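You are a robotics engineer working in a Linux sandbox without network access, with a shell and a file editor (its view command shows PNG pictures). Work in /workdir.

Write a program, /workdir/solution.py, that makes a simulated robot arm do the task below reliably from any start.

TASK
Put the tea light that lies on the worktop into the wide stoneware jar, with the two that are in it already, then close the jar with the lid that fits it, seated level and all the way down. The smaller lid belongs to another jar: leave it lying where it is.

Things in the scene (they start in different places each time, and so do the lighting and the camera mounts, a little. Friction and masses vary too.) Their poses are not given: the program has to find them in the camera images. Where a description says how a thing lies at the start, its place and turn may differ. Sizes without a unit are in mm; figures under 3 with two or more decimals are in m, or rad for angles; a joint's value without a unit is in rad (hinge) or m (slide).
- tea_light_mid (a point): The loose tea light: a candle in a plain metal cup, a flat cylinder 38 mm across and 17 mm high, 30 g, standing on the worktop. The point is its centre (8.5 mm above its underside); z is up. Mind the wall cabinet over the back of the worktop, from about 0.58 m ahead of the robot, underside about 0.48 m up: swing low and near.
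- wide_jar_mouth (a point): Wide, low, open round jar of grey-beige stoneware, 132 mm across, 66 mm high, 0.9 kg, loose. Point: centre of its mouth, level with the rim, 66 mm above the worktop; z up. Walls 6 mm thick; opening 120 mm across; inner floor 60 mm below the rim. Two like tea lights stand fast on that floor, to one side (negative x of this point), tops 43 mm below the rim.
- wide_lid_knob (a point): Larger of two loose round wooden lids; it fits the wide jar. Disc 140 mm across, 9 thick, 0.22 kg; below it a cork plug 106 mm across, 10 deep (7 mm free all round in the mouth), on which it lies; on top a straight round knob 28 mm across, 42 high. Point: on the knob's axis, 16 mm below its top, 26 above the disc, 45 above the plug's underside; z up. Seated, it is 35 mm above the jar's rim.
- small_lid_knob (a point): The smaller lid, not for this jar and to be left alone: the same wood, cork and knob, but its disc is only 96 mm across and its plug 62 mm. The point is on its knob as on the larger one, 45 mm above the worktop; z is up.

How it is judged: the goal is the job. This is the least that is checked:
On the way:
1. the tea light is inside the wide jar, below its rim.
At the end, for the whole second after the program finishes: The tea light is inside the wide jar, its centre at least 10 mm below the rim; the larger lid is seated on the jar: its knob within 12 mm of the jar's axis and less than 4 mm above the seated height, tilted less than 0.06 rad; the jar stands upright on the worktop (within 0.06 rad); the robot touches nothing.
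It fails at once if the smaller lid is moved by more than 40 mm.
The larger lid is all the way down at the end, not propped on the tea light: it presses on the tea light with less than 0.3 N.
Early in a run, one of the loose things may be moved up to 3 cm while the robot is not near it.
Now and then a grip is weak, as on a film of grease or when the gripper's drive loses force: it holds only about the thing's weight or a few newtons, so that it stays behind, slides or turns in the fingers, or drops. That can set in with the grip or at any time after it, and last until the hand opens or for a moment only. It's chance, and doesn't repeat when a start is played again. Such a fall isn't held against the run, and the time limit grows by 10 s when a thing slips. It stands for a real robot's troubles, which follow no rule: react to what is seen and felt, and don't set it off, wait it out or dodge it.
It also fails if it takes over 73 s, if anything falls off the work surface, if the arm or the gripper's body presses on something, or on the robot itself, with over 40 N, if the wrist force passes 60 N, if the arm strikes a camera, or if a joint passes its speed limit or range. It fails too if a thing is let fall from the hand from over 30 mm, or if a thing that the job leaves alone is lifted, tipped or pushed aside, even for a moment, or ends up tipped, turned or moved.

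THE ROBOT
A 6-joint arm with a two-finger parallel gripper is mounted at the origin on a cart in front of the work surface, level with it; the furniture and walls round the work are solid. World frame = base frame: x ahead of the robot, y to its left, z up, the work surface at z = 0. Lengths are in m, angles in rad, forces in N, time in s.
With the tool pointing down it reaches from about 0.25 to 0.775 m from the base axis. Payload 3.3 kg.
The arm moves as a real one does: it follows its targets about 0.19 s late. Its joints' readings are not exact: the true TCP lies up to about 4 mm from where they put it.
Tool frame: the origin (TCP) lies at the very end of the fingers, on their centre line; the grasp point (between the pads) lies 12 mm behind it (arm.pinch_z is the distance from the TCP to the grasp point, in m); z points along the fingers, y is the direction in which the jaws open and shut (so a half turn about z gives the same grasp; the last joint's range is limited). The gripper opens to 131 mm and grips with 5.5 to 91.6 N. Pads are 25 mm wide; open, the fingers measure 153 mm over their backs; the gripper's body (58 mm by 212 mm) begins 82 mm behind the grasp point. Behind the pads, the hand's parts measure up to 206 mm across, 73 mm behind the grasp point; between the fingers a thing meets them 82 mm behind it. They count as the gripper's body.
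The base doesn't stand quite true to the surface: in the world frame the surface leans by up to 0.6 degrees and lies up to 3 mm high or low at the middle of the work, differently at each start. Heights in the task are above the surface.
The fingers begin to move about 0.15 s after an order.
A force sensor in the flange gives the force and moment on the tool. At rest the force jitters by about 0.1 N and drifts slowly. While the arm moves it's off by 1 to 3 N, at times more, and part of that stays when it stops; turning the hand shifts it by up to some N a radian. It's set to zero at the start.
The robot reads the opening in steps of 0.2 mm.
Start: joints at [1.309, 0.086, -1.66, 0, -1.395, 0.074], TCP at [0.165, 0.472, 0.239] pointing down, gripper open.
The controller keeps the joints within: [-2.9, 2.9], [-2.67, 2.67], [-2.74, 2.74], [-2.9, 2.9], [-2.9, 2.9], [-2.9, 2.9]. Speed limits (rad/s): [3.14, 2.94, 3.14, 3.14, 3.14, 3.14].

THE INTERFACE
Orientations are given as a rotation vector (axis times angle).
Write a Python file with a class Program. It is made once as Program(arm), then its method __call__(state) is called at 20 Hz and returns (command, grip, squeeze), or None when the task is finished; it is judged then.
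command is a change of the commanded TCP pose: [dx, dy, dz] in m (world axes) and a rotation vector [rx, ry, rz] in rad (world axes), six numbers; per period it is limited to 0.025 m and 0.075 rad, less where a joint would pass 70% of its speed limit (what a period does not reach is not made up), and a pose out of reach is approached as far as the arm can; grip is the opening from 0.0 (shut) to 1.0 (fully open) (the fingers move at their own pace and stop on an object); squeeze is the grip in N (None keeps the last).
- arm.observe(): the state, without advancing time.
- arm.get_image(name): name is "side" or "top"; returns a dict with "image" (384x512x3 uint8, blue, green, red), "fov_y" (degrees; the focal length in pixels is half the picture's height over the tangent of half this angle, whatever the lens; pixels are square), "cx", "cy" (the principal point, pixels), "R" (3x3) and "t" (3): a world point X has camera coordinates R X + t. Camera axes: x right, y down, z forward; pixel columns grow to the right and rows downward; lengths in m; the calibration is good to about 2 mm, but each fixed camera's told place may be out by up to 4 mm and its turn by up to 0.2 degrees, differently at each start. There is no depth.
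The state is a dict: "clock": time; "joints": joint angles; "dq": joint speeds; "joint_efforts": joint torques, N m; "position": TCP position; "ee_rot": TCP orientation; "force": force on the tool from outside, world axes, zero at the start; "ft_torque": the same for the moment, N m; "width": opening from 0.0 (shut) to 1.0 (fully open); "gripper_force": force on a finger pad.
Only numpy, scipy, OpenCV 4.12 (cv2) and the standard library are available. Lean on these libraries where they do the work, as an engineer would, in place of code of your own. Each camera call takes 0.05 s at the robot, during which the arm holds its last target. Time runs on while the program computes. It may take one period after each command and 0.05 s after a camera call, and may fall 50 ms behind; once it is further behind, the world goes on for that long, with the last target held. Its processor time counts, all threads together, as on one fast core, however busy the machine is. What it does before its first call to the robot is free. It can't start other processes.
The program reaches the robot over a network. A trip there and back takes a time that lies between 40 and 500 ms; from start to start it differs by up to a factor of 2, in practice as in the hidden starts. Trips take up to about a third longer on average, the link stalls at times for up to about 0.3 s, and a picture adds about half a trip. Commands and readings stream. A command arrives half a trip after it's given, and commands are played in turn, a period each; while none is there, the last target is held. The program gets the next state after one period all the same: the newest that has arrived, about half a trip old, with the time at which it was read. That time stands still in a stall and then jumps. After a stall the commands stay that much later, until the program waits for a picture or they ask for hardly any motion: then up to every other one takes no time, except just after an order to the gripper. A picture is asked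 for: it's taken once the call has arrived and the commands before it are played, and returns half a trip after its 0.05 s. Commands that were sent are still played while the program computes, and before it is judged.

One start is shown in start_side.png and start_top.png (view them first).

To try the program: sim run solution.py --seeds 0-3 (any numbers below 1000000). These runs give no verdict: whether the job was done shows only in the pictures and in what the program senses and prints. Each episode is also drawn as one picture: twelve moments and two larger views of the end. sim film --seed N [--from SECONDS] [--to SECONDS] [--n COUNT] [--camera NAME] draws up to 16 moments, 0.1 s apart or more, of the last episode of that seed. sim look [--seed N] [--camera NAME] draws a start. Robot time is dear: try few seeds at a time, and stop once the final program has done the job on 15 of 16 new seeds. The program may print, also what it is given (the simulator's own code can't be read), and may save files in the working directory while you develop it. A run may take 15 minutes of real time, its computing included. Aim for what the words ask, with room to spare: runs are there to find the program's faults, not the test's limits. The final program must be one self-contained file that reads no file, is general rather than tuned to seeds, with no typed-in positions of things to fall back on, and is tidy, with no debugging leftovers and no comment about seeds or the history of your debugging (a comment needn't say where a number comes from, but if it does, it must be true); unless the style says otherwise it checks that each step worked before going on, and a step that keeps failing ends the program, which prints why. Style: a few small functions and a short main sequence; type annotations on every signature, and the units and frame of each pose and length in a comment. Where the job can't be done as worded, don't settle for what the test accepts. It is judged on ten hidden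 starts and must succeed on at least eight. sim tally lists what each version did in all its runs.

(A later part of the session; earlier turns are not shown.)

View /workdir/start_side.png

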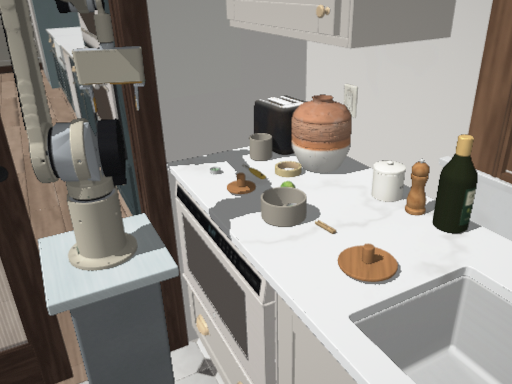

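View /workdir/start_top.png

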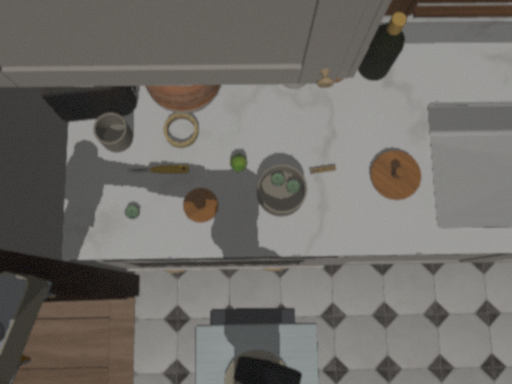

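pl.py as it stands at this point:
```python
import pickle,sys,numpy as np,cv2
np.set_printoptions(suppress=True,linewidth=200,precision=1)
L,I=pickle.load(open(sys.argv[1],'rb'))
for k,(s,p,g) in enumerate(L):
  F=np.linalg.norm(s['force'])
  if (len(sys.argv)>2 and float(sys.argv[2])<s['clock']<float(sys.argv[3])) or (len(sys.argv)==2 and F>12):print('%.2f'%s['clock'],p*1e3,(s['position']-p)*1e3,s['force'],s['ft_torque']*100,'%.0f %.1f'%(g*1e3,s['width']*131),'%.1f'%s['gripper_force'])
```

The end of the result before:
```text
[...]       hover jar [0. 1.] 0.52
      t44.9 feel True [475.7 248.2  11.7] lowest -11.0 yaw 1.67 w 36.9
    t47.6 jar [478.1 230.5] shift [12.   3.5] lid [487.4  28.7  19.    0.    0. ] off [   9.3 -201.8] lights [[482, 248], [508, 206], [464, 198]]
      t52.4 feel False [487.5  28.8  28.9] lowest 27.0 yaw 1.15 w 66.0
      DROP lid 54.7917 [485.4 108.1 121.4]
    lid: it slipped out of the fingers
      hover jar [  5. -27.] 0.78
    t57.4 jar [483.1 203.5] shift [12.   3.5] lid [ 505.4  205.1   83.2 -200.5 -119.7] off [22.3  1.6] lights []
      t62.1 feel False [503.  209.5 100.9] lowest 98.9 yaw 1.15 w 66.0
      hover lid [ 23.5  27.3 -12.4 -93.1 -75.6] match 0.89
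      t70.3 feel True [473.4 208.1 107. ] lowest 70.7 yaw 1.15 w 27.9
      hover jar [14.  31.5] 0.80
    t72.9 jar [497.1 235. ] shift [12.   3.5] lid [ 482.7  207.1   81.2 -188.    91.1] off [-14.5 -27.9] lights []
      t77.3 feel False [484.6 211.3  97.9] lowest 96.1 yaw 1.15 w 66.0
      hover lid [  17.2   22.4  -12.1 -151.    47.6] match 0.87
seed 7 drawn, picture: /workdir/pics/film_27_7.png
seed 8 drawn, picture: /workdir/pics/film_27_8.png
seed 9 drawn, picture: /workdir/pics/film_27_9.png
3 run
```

```bash
cd /workdir; python3 -c "
import pickle,numpy as np,cv2
L,I=pickle.load(open('data/r217462185.pkl','rb'))
T=[i[2]['image'][130:270,120:330] for i in I if i[0]=='top'];S=[i[2]['image'][120:260,160:370] for i in I if i[0]=='side']
cv2.imwrite('pics/a.png',cv2.resize(np.vstack([np.hstack(T),np.hstack(S)]),None,fx=3,fy=3,interpolation=cv2.INTER_CUBIC))"; sim film --seed 9 --from 54.5 --to 82 --n 16 --camera side;  python3 pl.py data/r217462185.pkl 19 21.5
```

View /workdir/pics/a.png

View /workdir/pics/film_27_9.png

```text
picture: /workdir/pics/part_0_9.png
19.02 [430. 258.  86.] [  1.    0.7 -34.2] [ 2.2 -1.8 -0.2] [ 1.1 -1.9  6.2] 0 36.9 15.0
19.07 [430. 258.  86.] [  1.1   0.8 -26.8] [ 1.8 -0.9  1.1] [0.1 0.7 4.9] 0 36.9 15.0
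19.12 [430. 258.  86.] [  1.2   0.8 -19.9] [ 2.4 -0.6  0.6] [ 0.3 -1.   5.3] 0 36.9 15.0
19.18 [430.1 255.6  86. ] [  1.1   3.3 -12.8] [ 1.9 -0.2 -0.1] [0.3 0.5 3.5] 0 36.9 15.0
19.23 [430.3 250.7  86. ] [ 0.9  8.2 -7.9] [ 2.8  0.9 -0.8] [ 1.7 -1.2  3.7] 0 36.9 15.0
19.27 [430.6 243.3  86. ] [ 0.6 15.5 -4.9] [ 2.8 -0.3 -0. ] [-0.   1.   4.7] 0 36.9 15.0
19.32 [431.  233.6  86. ] [ 0.  25.2 -2.6] [ 3.5 -0.4 -0.3] [ 0.8 -1.5  5.5] 0 36.9 15.0
19.38 [431.5 221.4  86. ] [-0.8 37.3 -1.4] [3.4 0.2 0.2] [ 5.4 -0.4  2.8] 0 36.9 15.0
19.43 [432.  209.1  86. ] [-1.4 48.8 -0.7] [1.7 0.5 0.1] [4.9 4.2 3.9] 0 36.9 15.0
19.48 [432.5 196.9  86. ] [-0.8 59.1  0.6] [2.3 2.  0.3] [11.1 -0.1  2.9] 0 36.9 15.0
19.52 [433.  184.7  86. ] [-0.5 68.3  1.3] [3.9 1.7 0.1] [15.1 -4.   3.2] 0 36.9 15.0
19.57 [433.5 172.5  86. ] [-0.7 74.3  1.6] [ 3.2  2.4 -0.9] [16.3 -3.7  2.3] 0 36.9 15.0
19.62 [434.  160.3  86. ] [-1.6 77.6  1.3] [0.7 2.1 0.2] [10.4 -1.   2.3] 0 36.9 15.0
19.68 [434.5 148.1  86. ] [-2.7 79.3  1. ] [2.4 2.6 1.6] [5.  1.6 5.1] 0 36.9 15.0
19.73 [435.  135.9  86. ] [-3.4 80.3  0.9] [2.3 2.  0.6] [3.3 2.1 4.7] 0 36.9 15.0
19.77 [435.5 123.6  86. ] [-3.9 80.8  1.1] [ 1.4 -0.6 -0.1] [1.4 1.5 2.8] 0 36.9 15.0
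19.82 [436.  111.4  86. ] [-3.9 81.4  1.2] [ 1.  -0.2  0.5] [1.6 0.2 3.3] 0 36.9 15.0
19.88 [436.5  99.2  86. ] [-3.7 81.7  1.3] [2.4 0.6 0.5] [1.  0.4 2.2] 0 36.9 15.0
19.93 [437.  87.  86.] [-3.6 81.9  1.4] [ 3.6  0.7 -0. ] [ 1.6 -2.2  3.2] 0 36.9 15.0
19.98 [437.5  74.8  86. ] [-3.6 82.1  1.5] [3.9 0.1 0.6] [ 0.2 -1.2  5. ] 0 36.9 15.0
20.02 [438.   62.6  86. ] [-3.6 82.2  1.5] [3.1 0.3 0.6] [ 1.2 -0.6  4.3] 0 36.9 15.0
20.07 [438.5  50.4  86. ] [-3.6 82.2  1.5] [3.1 1.3 1.4] [-1.5 -1.6  4.7] 0 36.9 15.0
20.12 [439.   38.1  86. ] [-3.7 82.3  1.5] [2.7 0.6 0.1] [ 1.4 -0.2  3.4] 0 36.9 15.0
20.18 [439.5  25.9  86. ] [-3.7 82.4  1.5] [ 2.6  0.2 -0.4] [ 0.3 -0.2  4.5] 0 36.9 15.0
20.23 [440.   13.7  86. ] [-3.7 82.4  1.5] [ 3.   0.6 -1.6] [ 1.1 -1.2  3.2] 0 36.9 15.0
20.27 [440.5   1.5  86. ] [-3.7 82.5  1.5] [ 1.9 -1.2  0.9] [-0.2 -0.7  3. ] 0 36.9 15.0
20.32 [441.  -10.7  86. ] [-3.7 82.5  1.5] [ 2.7 -2.1  1.4] [-0.5  0.8  4.3] 0 36.9 15.0
20.38 [441.5 -22.9  86. ] [-3.7 82.6  1.5] [ 2.2 -2.2  0.7] [ 1.4 -0.5  3.8] 0 36.9 15.0
20.43 [442.  -35.1  86. ] [-3.8 82.6  1.5] [ 1.5  0.9 -0.2] [-0.1 -0.5  2.7] 0 36.9 15.0
20.48 [442.5 -47.4  86. ] [-3.8 82.7  1.5] [ 1.2 -0.  -1.3] [0.3 0.9 5.5] 0 36.9 15.0
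20.52 [443.  -59.6  86. ] [-3.8 82.7  1.5] [ 1.3  0.4 -1.8] [ 1.  -0.5  2.3] 0 39.9 0.0
20.57 [443.4 -69.3  86. ] [-3.7 80.4  1.5] [ 3.6  0.9 -0.9] [ 1.2 -1.5  3.7] 0 41.9 0.0
20.62 [443.7 -76.7  86. ] [-3.9 75.5  1.5] [ 3.3 -0.3  0.6] [ 0.5 -2.3  3.5] 0 42.5 0.0
20.68 [443.9 -81.6  86. ] [-4.3 66.2  1.5] [3.  1.4 0.7] [ 1.4 -2.   3.1] 0 42.9 0.0
20.73 [444. -84.  86.] [-4.7 56.5  1.5] [ 1.9 -0.9 -0. ] [0.7 2.9 5. ] 0 42.9 0.0
20.77 [444. -84.  86.] [-4.6 46.5  1.6] [1.7 0.4 0.1] [-4.9  2.5  4.1] 0 39.2 0.0
20.83 [444. -84.  86.] [-4.1 33.5  1.7] [ 3.6 -1.2  0.6] [-8.   0.2  4.1] 0 28.5 0.0
20.88 [444. -84.  86.] [-3.6 25.3  1.8] [ 3.3 -0.8 -0.2] [-7.8 -1.2  5.6] 0 19.4 0.0
20.93 [444. -84.  86.] [-3.2 17.   1.8] [ 2.9 -1.3 -0.4] [-9.5 -1.2  4.6] 48 8.5 0.0
20.98 [444. -84.  86.] [-3.  10.7  1.7] [ 1.8 -2.8  0.2] [-10.7   1.6   4.1] 48 3.0 0.0
21.02 [444. -84.  86.] [-2.7  6.5  1.6] [ 2.1 -0.8  0.4] [-8.6  0.4  5.8] 48 1.1 0.0
21.07 [444. -84.  86.] [-2.4  4.   1.4] [ 1.9 -0.4 -0. ] [-6.  -0.2  1.9] 48 0.6 0.0
21.13 [444. -84.  86.] [-1.9  2.5  1.1] [ 2.5 -0.8 -0.3] [-2.1 -1.8  3.8] 48 0.6 0.0
21.18 [444. -84.  86.] [-1.4  1.9  1. ] [ 3.  -1.1 -0.3] [-1.1 -2.1  4.4] 48 0.6 0.0
21.23 [444. -84.  86.] [-1.   1.5  0.8] [ 2.5 -0.6 -0.2] [ 1.2 -1.6  3.8] 48 5.5 0.0
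21.27 [444. -84.  86.] [-0.8  1.3  0.7] [ 2.7 -0.8 -0.6] [-0.6 -0.9  5.8] 48 13.1 0.0
21.33 [444. -84.  86.] [-0.6  1.2  0.6] [ 2.6 -0.2 -0.3] [ 1.1 -0.   3.9] 48 25.9 0.0
21.38 [444. -84.  86.] [-0.5  1.1  0.6] [ 2.5 -0.2 -0.5] [ 2.  -1.1  3.8] 48 35.3 0.0
21.43 [444. -84.  86.] [-0.3  1.   0.5] [ 2.3 -0.2 -0.5] [ 0.5 -2.3  2.6] 48 43.4 0.0
21.48 [444. -84.  86.] [-0.2  0.9  0.5] [ 2.7 -0.2 -0.4] [0.6 1.2 2.4] 48 46.4 0.0
```

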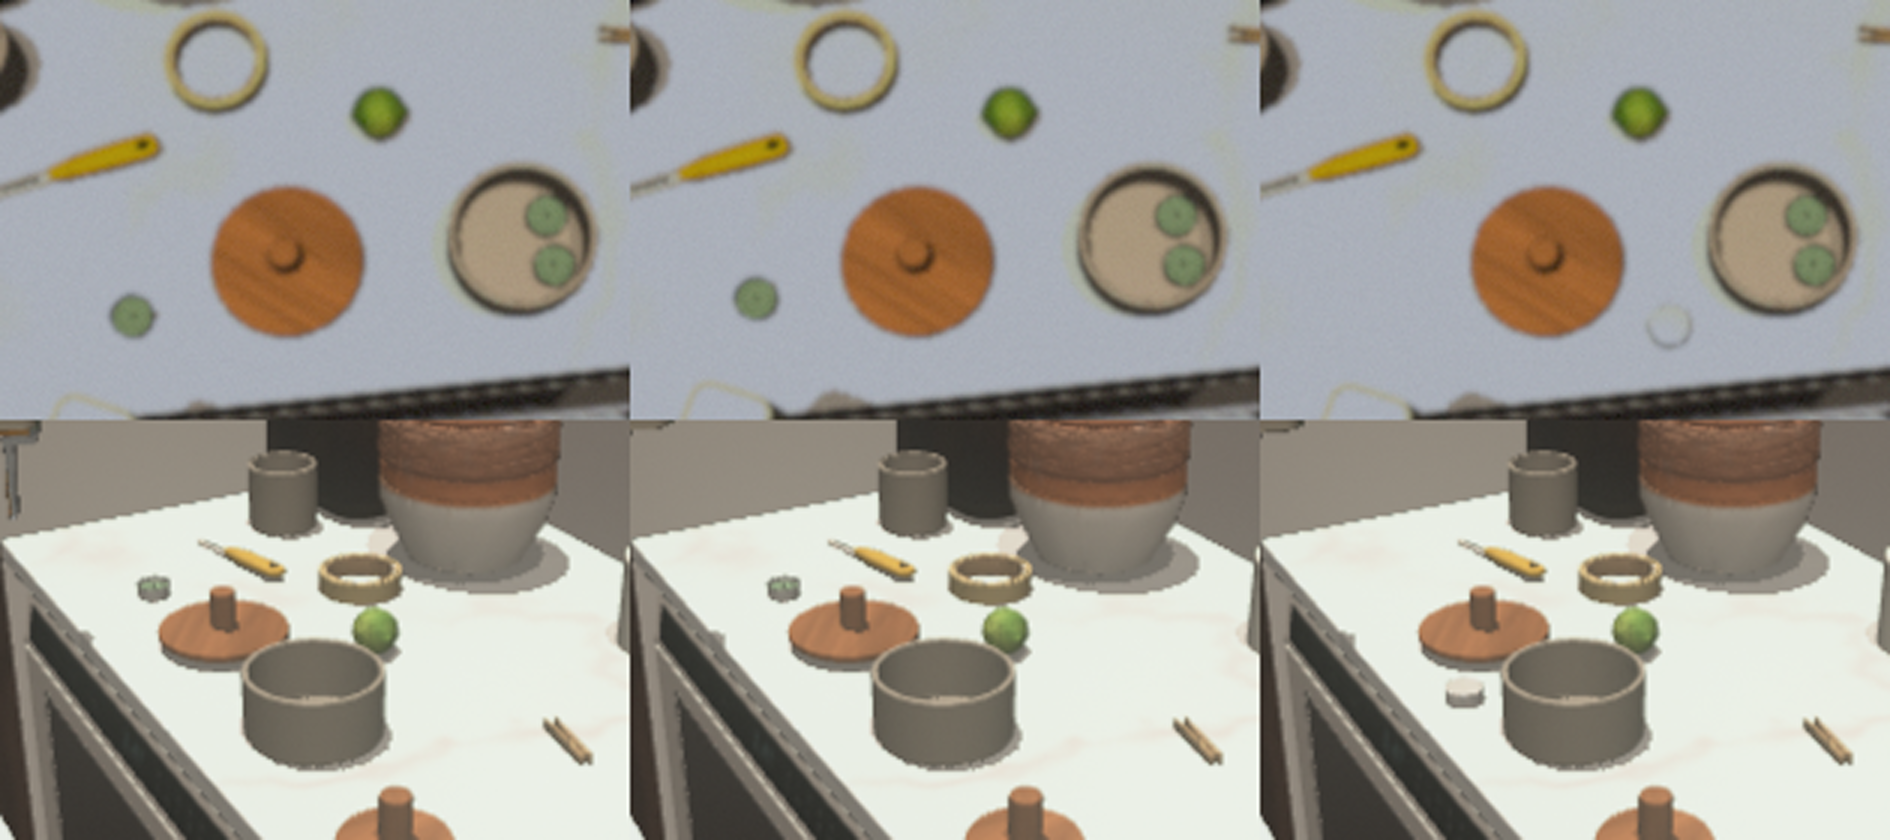

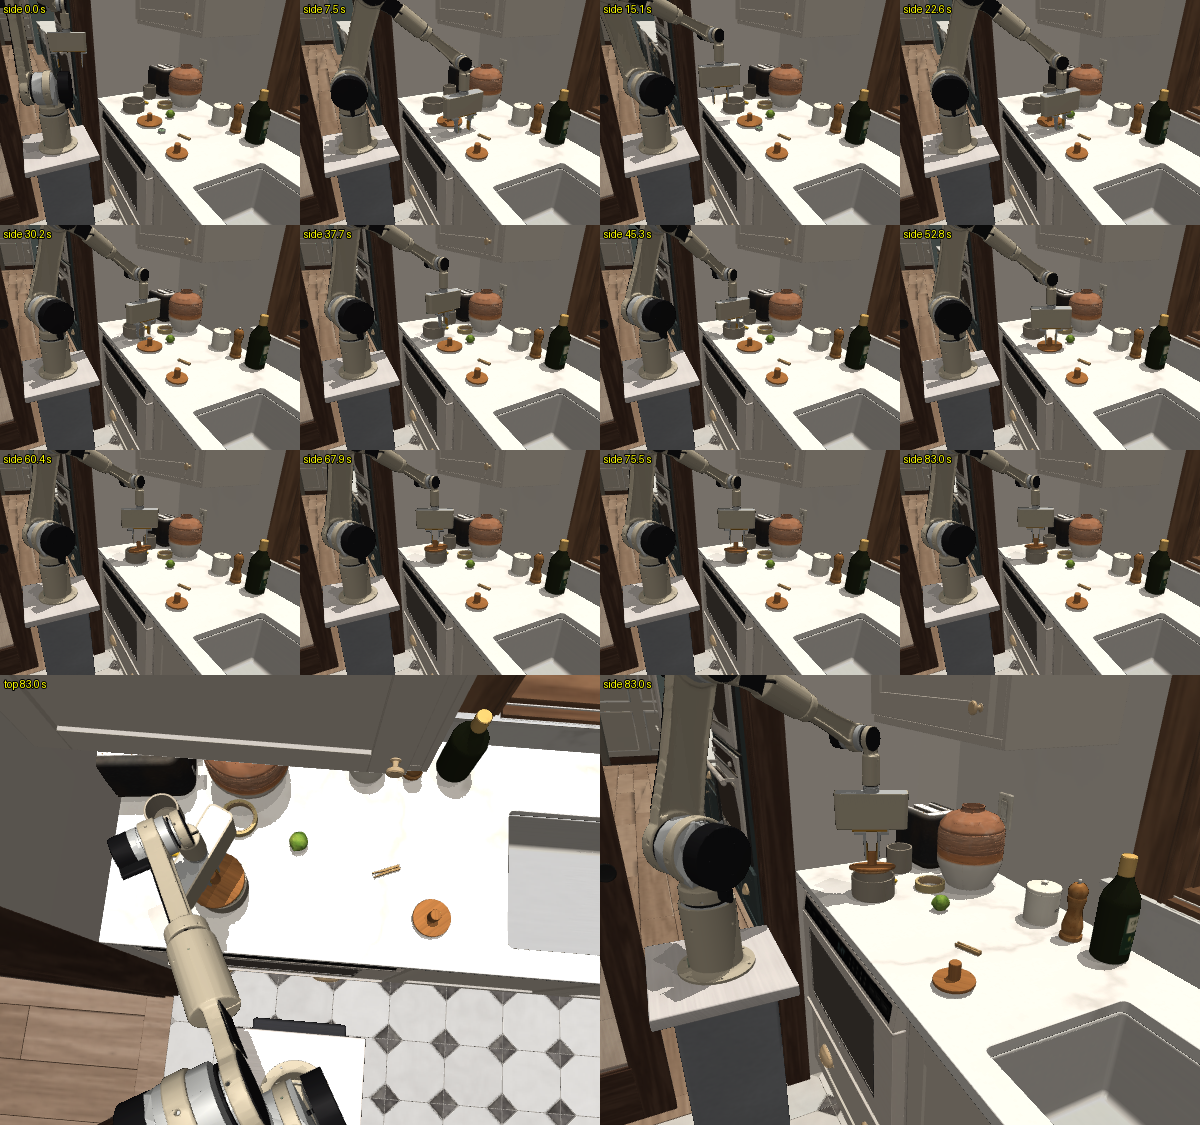

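View /workdir/pics/part_0_9.png

```bash
cd /workdir; sim film --seed 9 --from 0 --to 4.5 --n 16 --camera top; sim film --seed 8 --from 0 --to 4.5 --n 16 --camera top; ls -t pics | head -3
```

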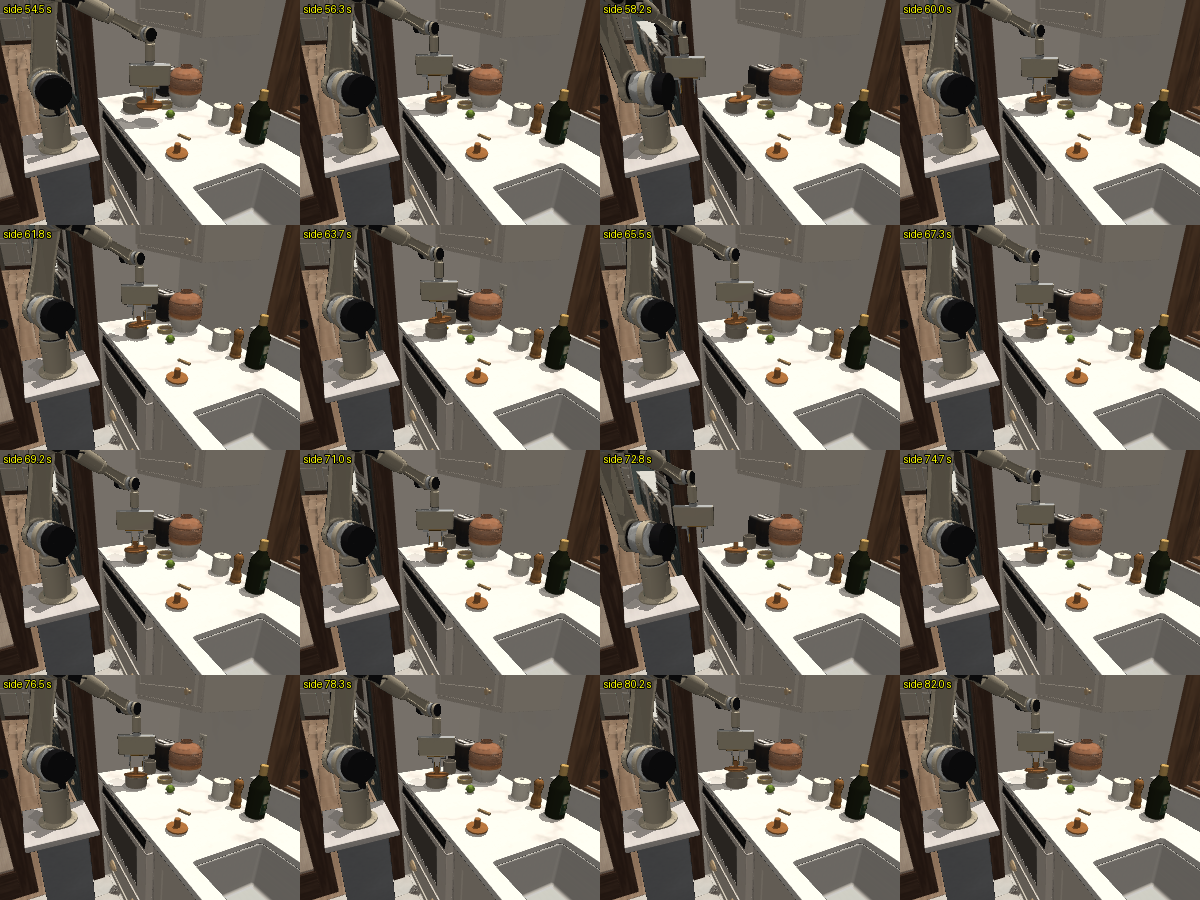

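```text
picture: /workdir/pics/part_1_9.png
picture: /workdir/pics/part_2_8.png
part_2_8.png
part_1_9.png
part_0_9.png
```

View /workdir/pics/part_1_9.png

View /workdir/pics/part_2_8.png

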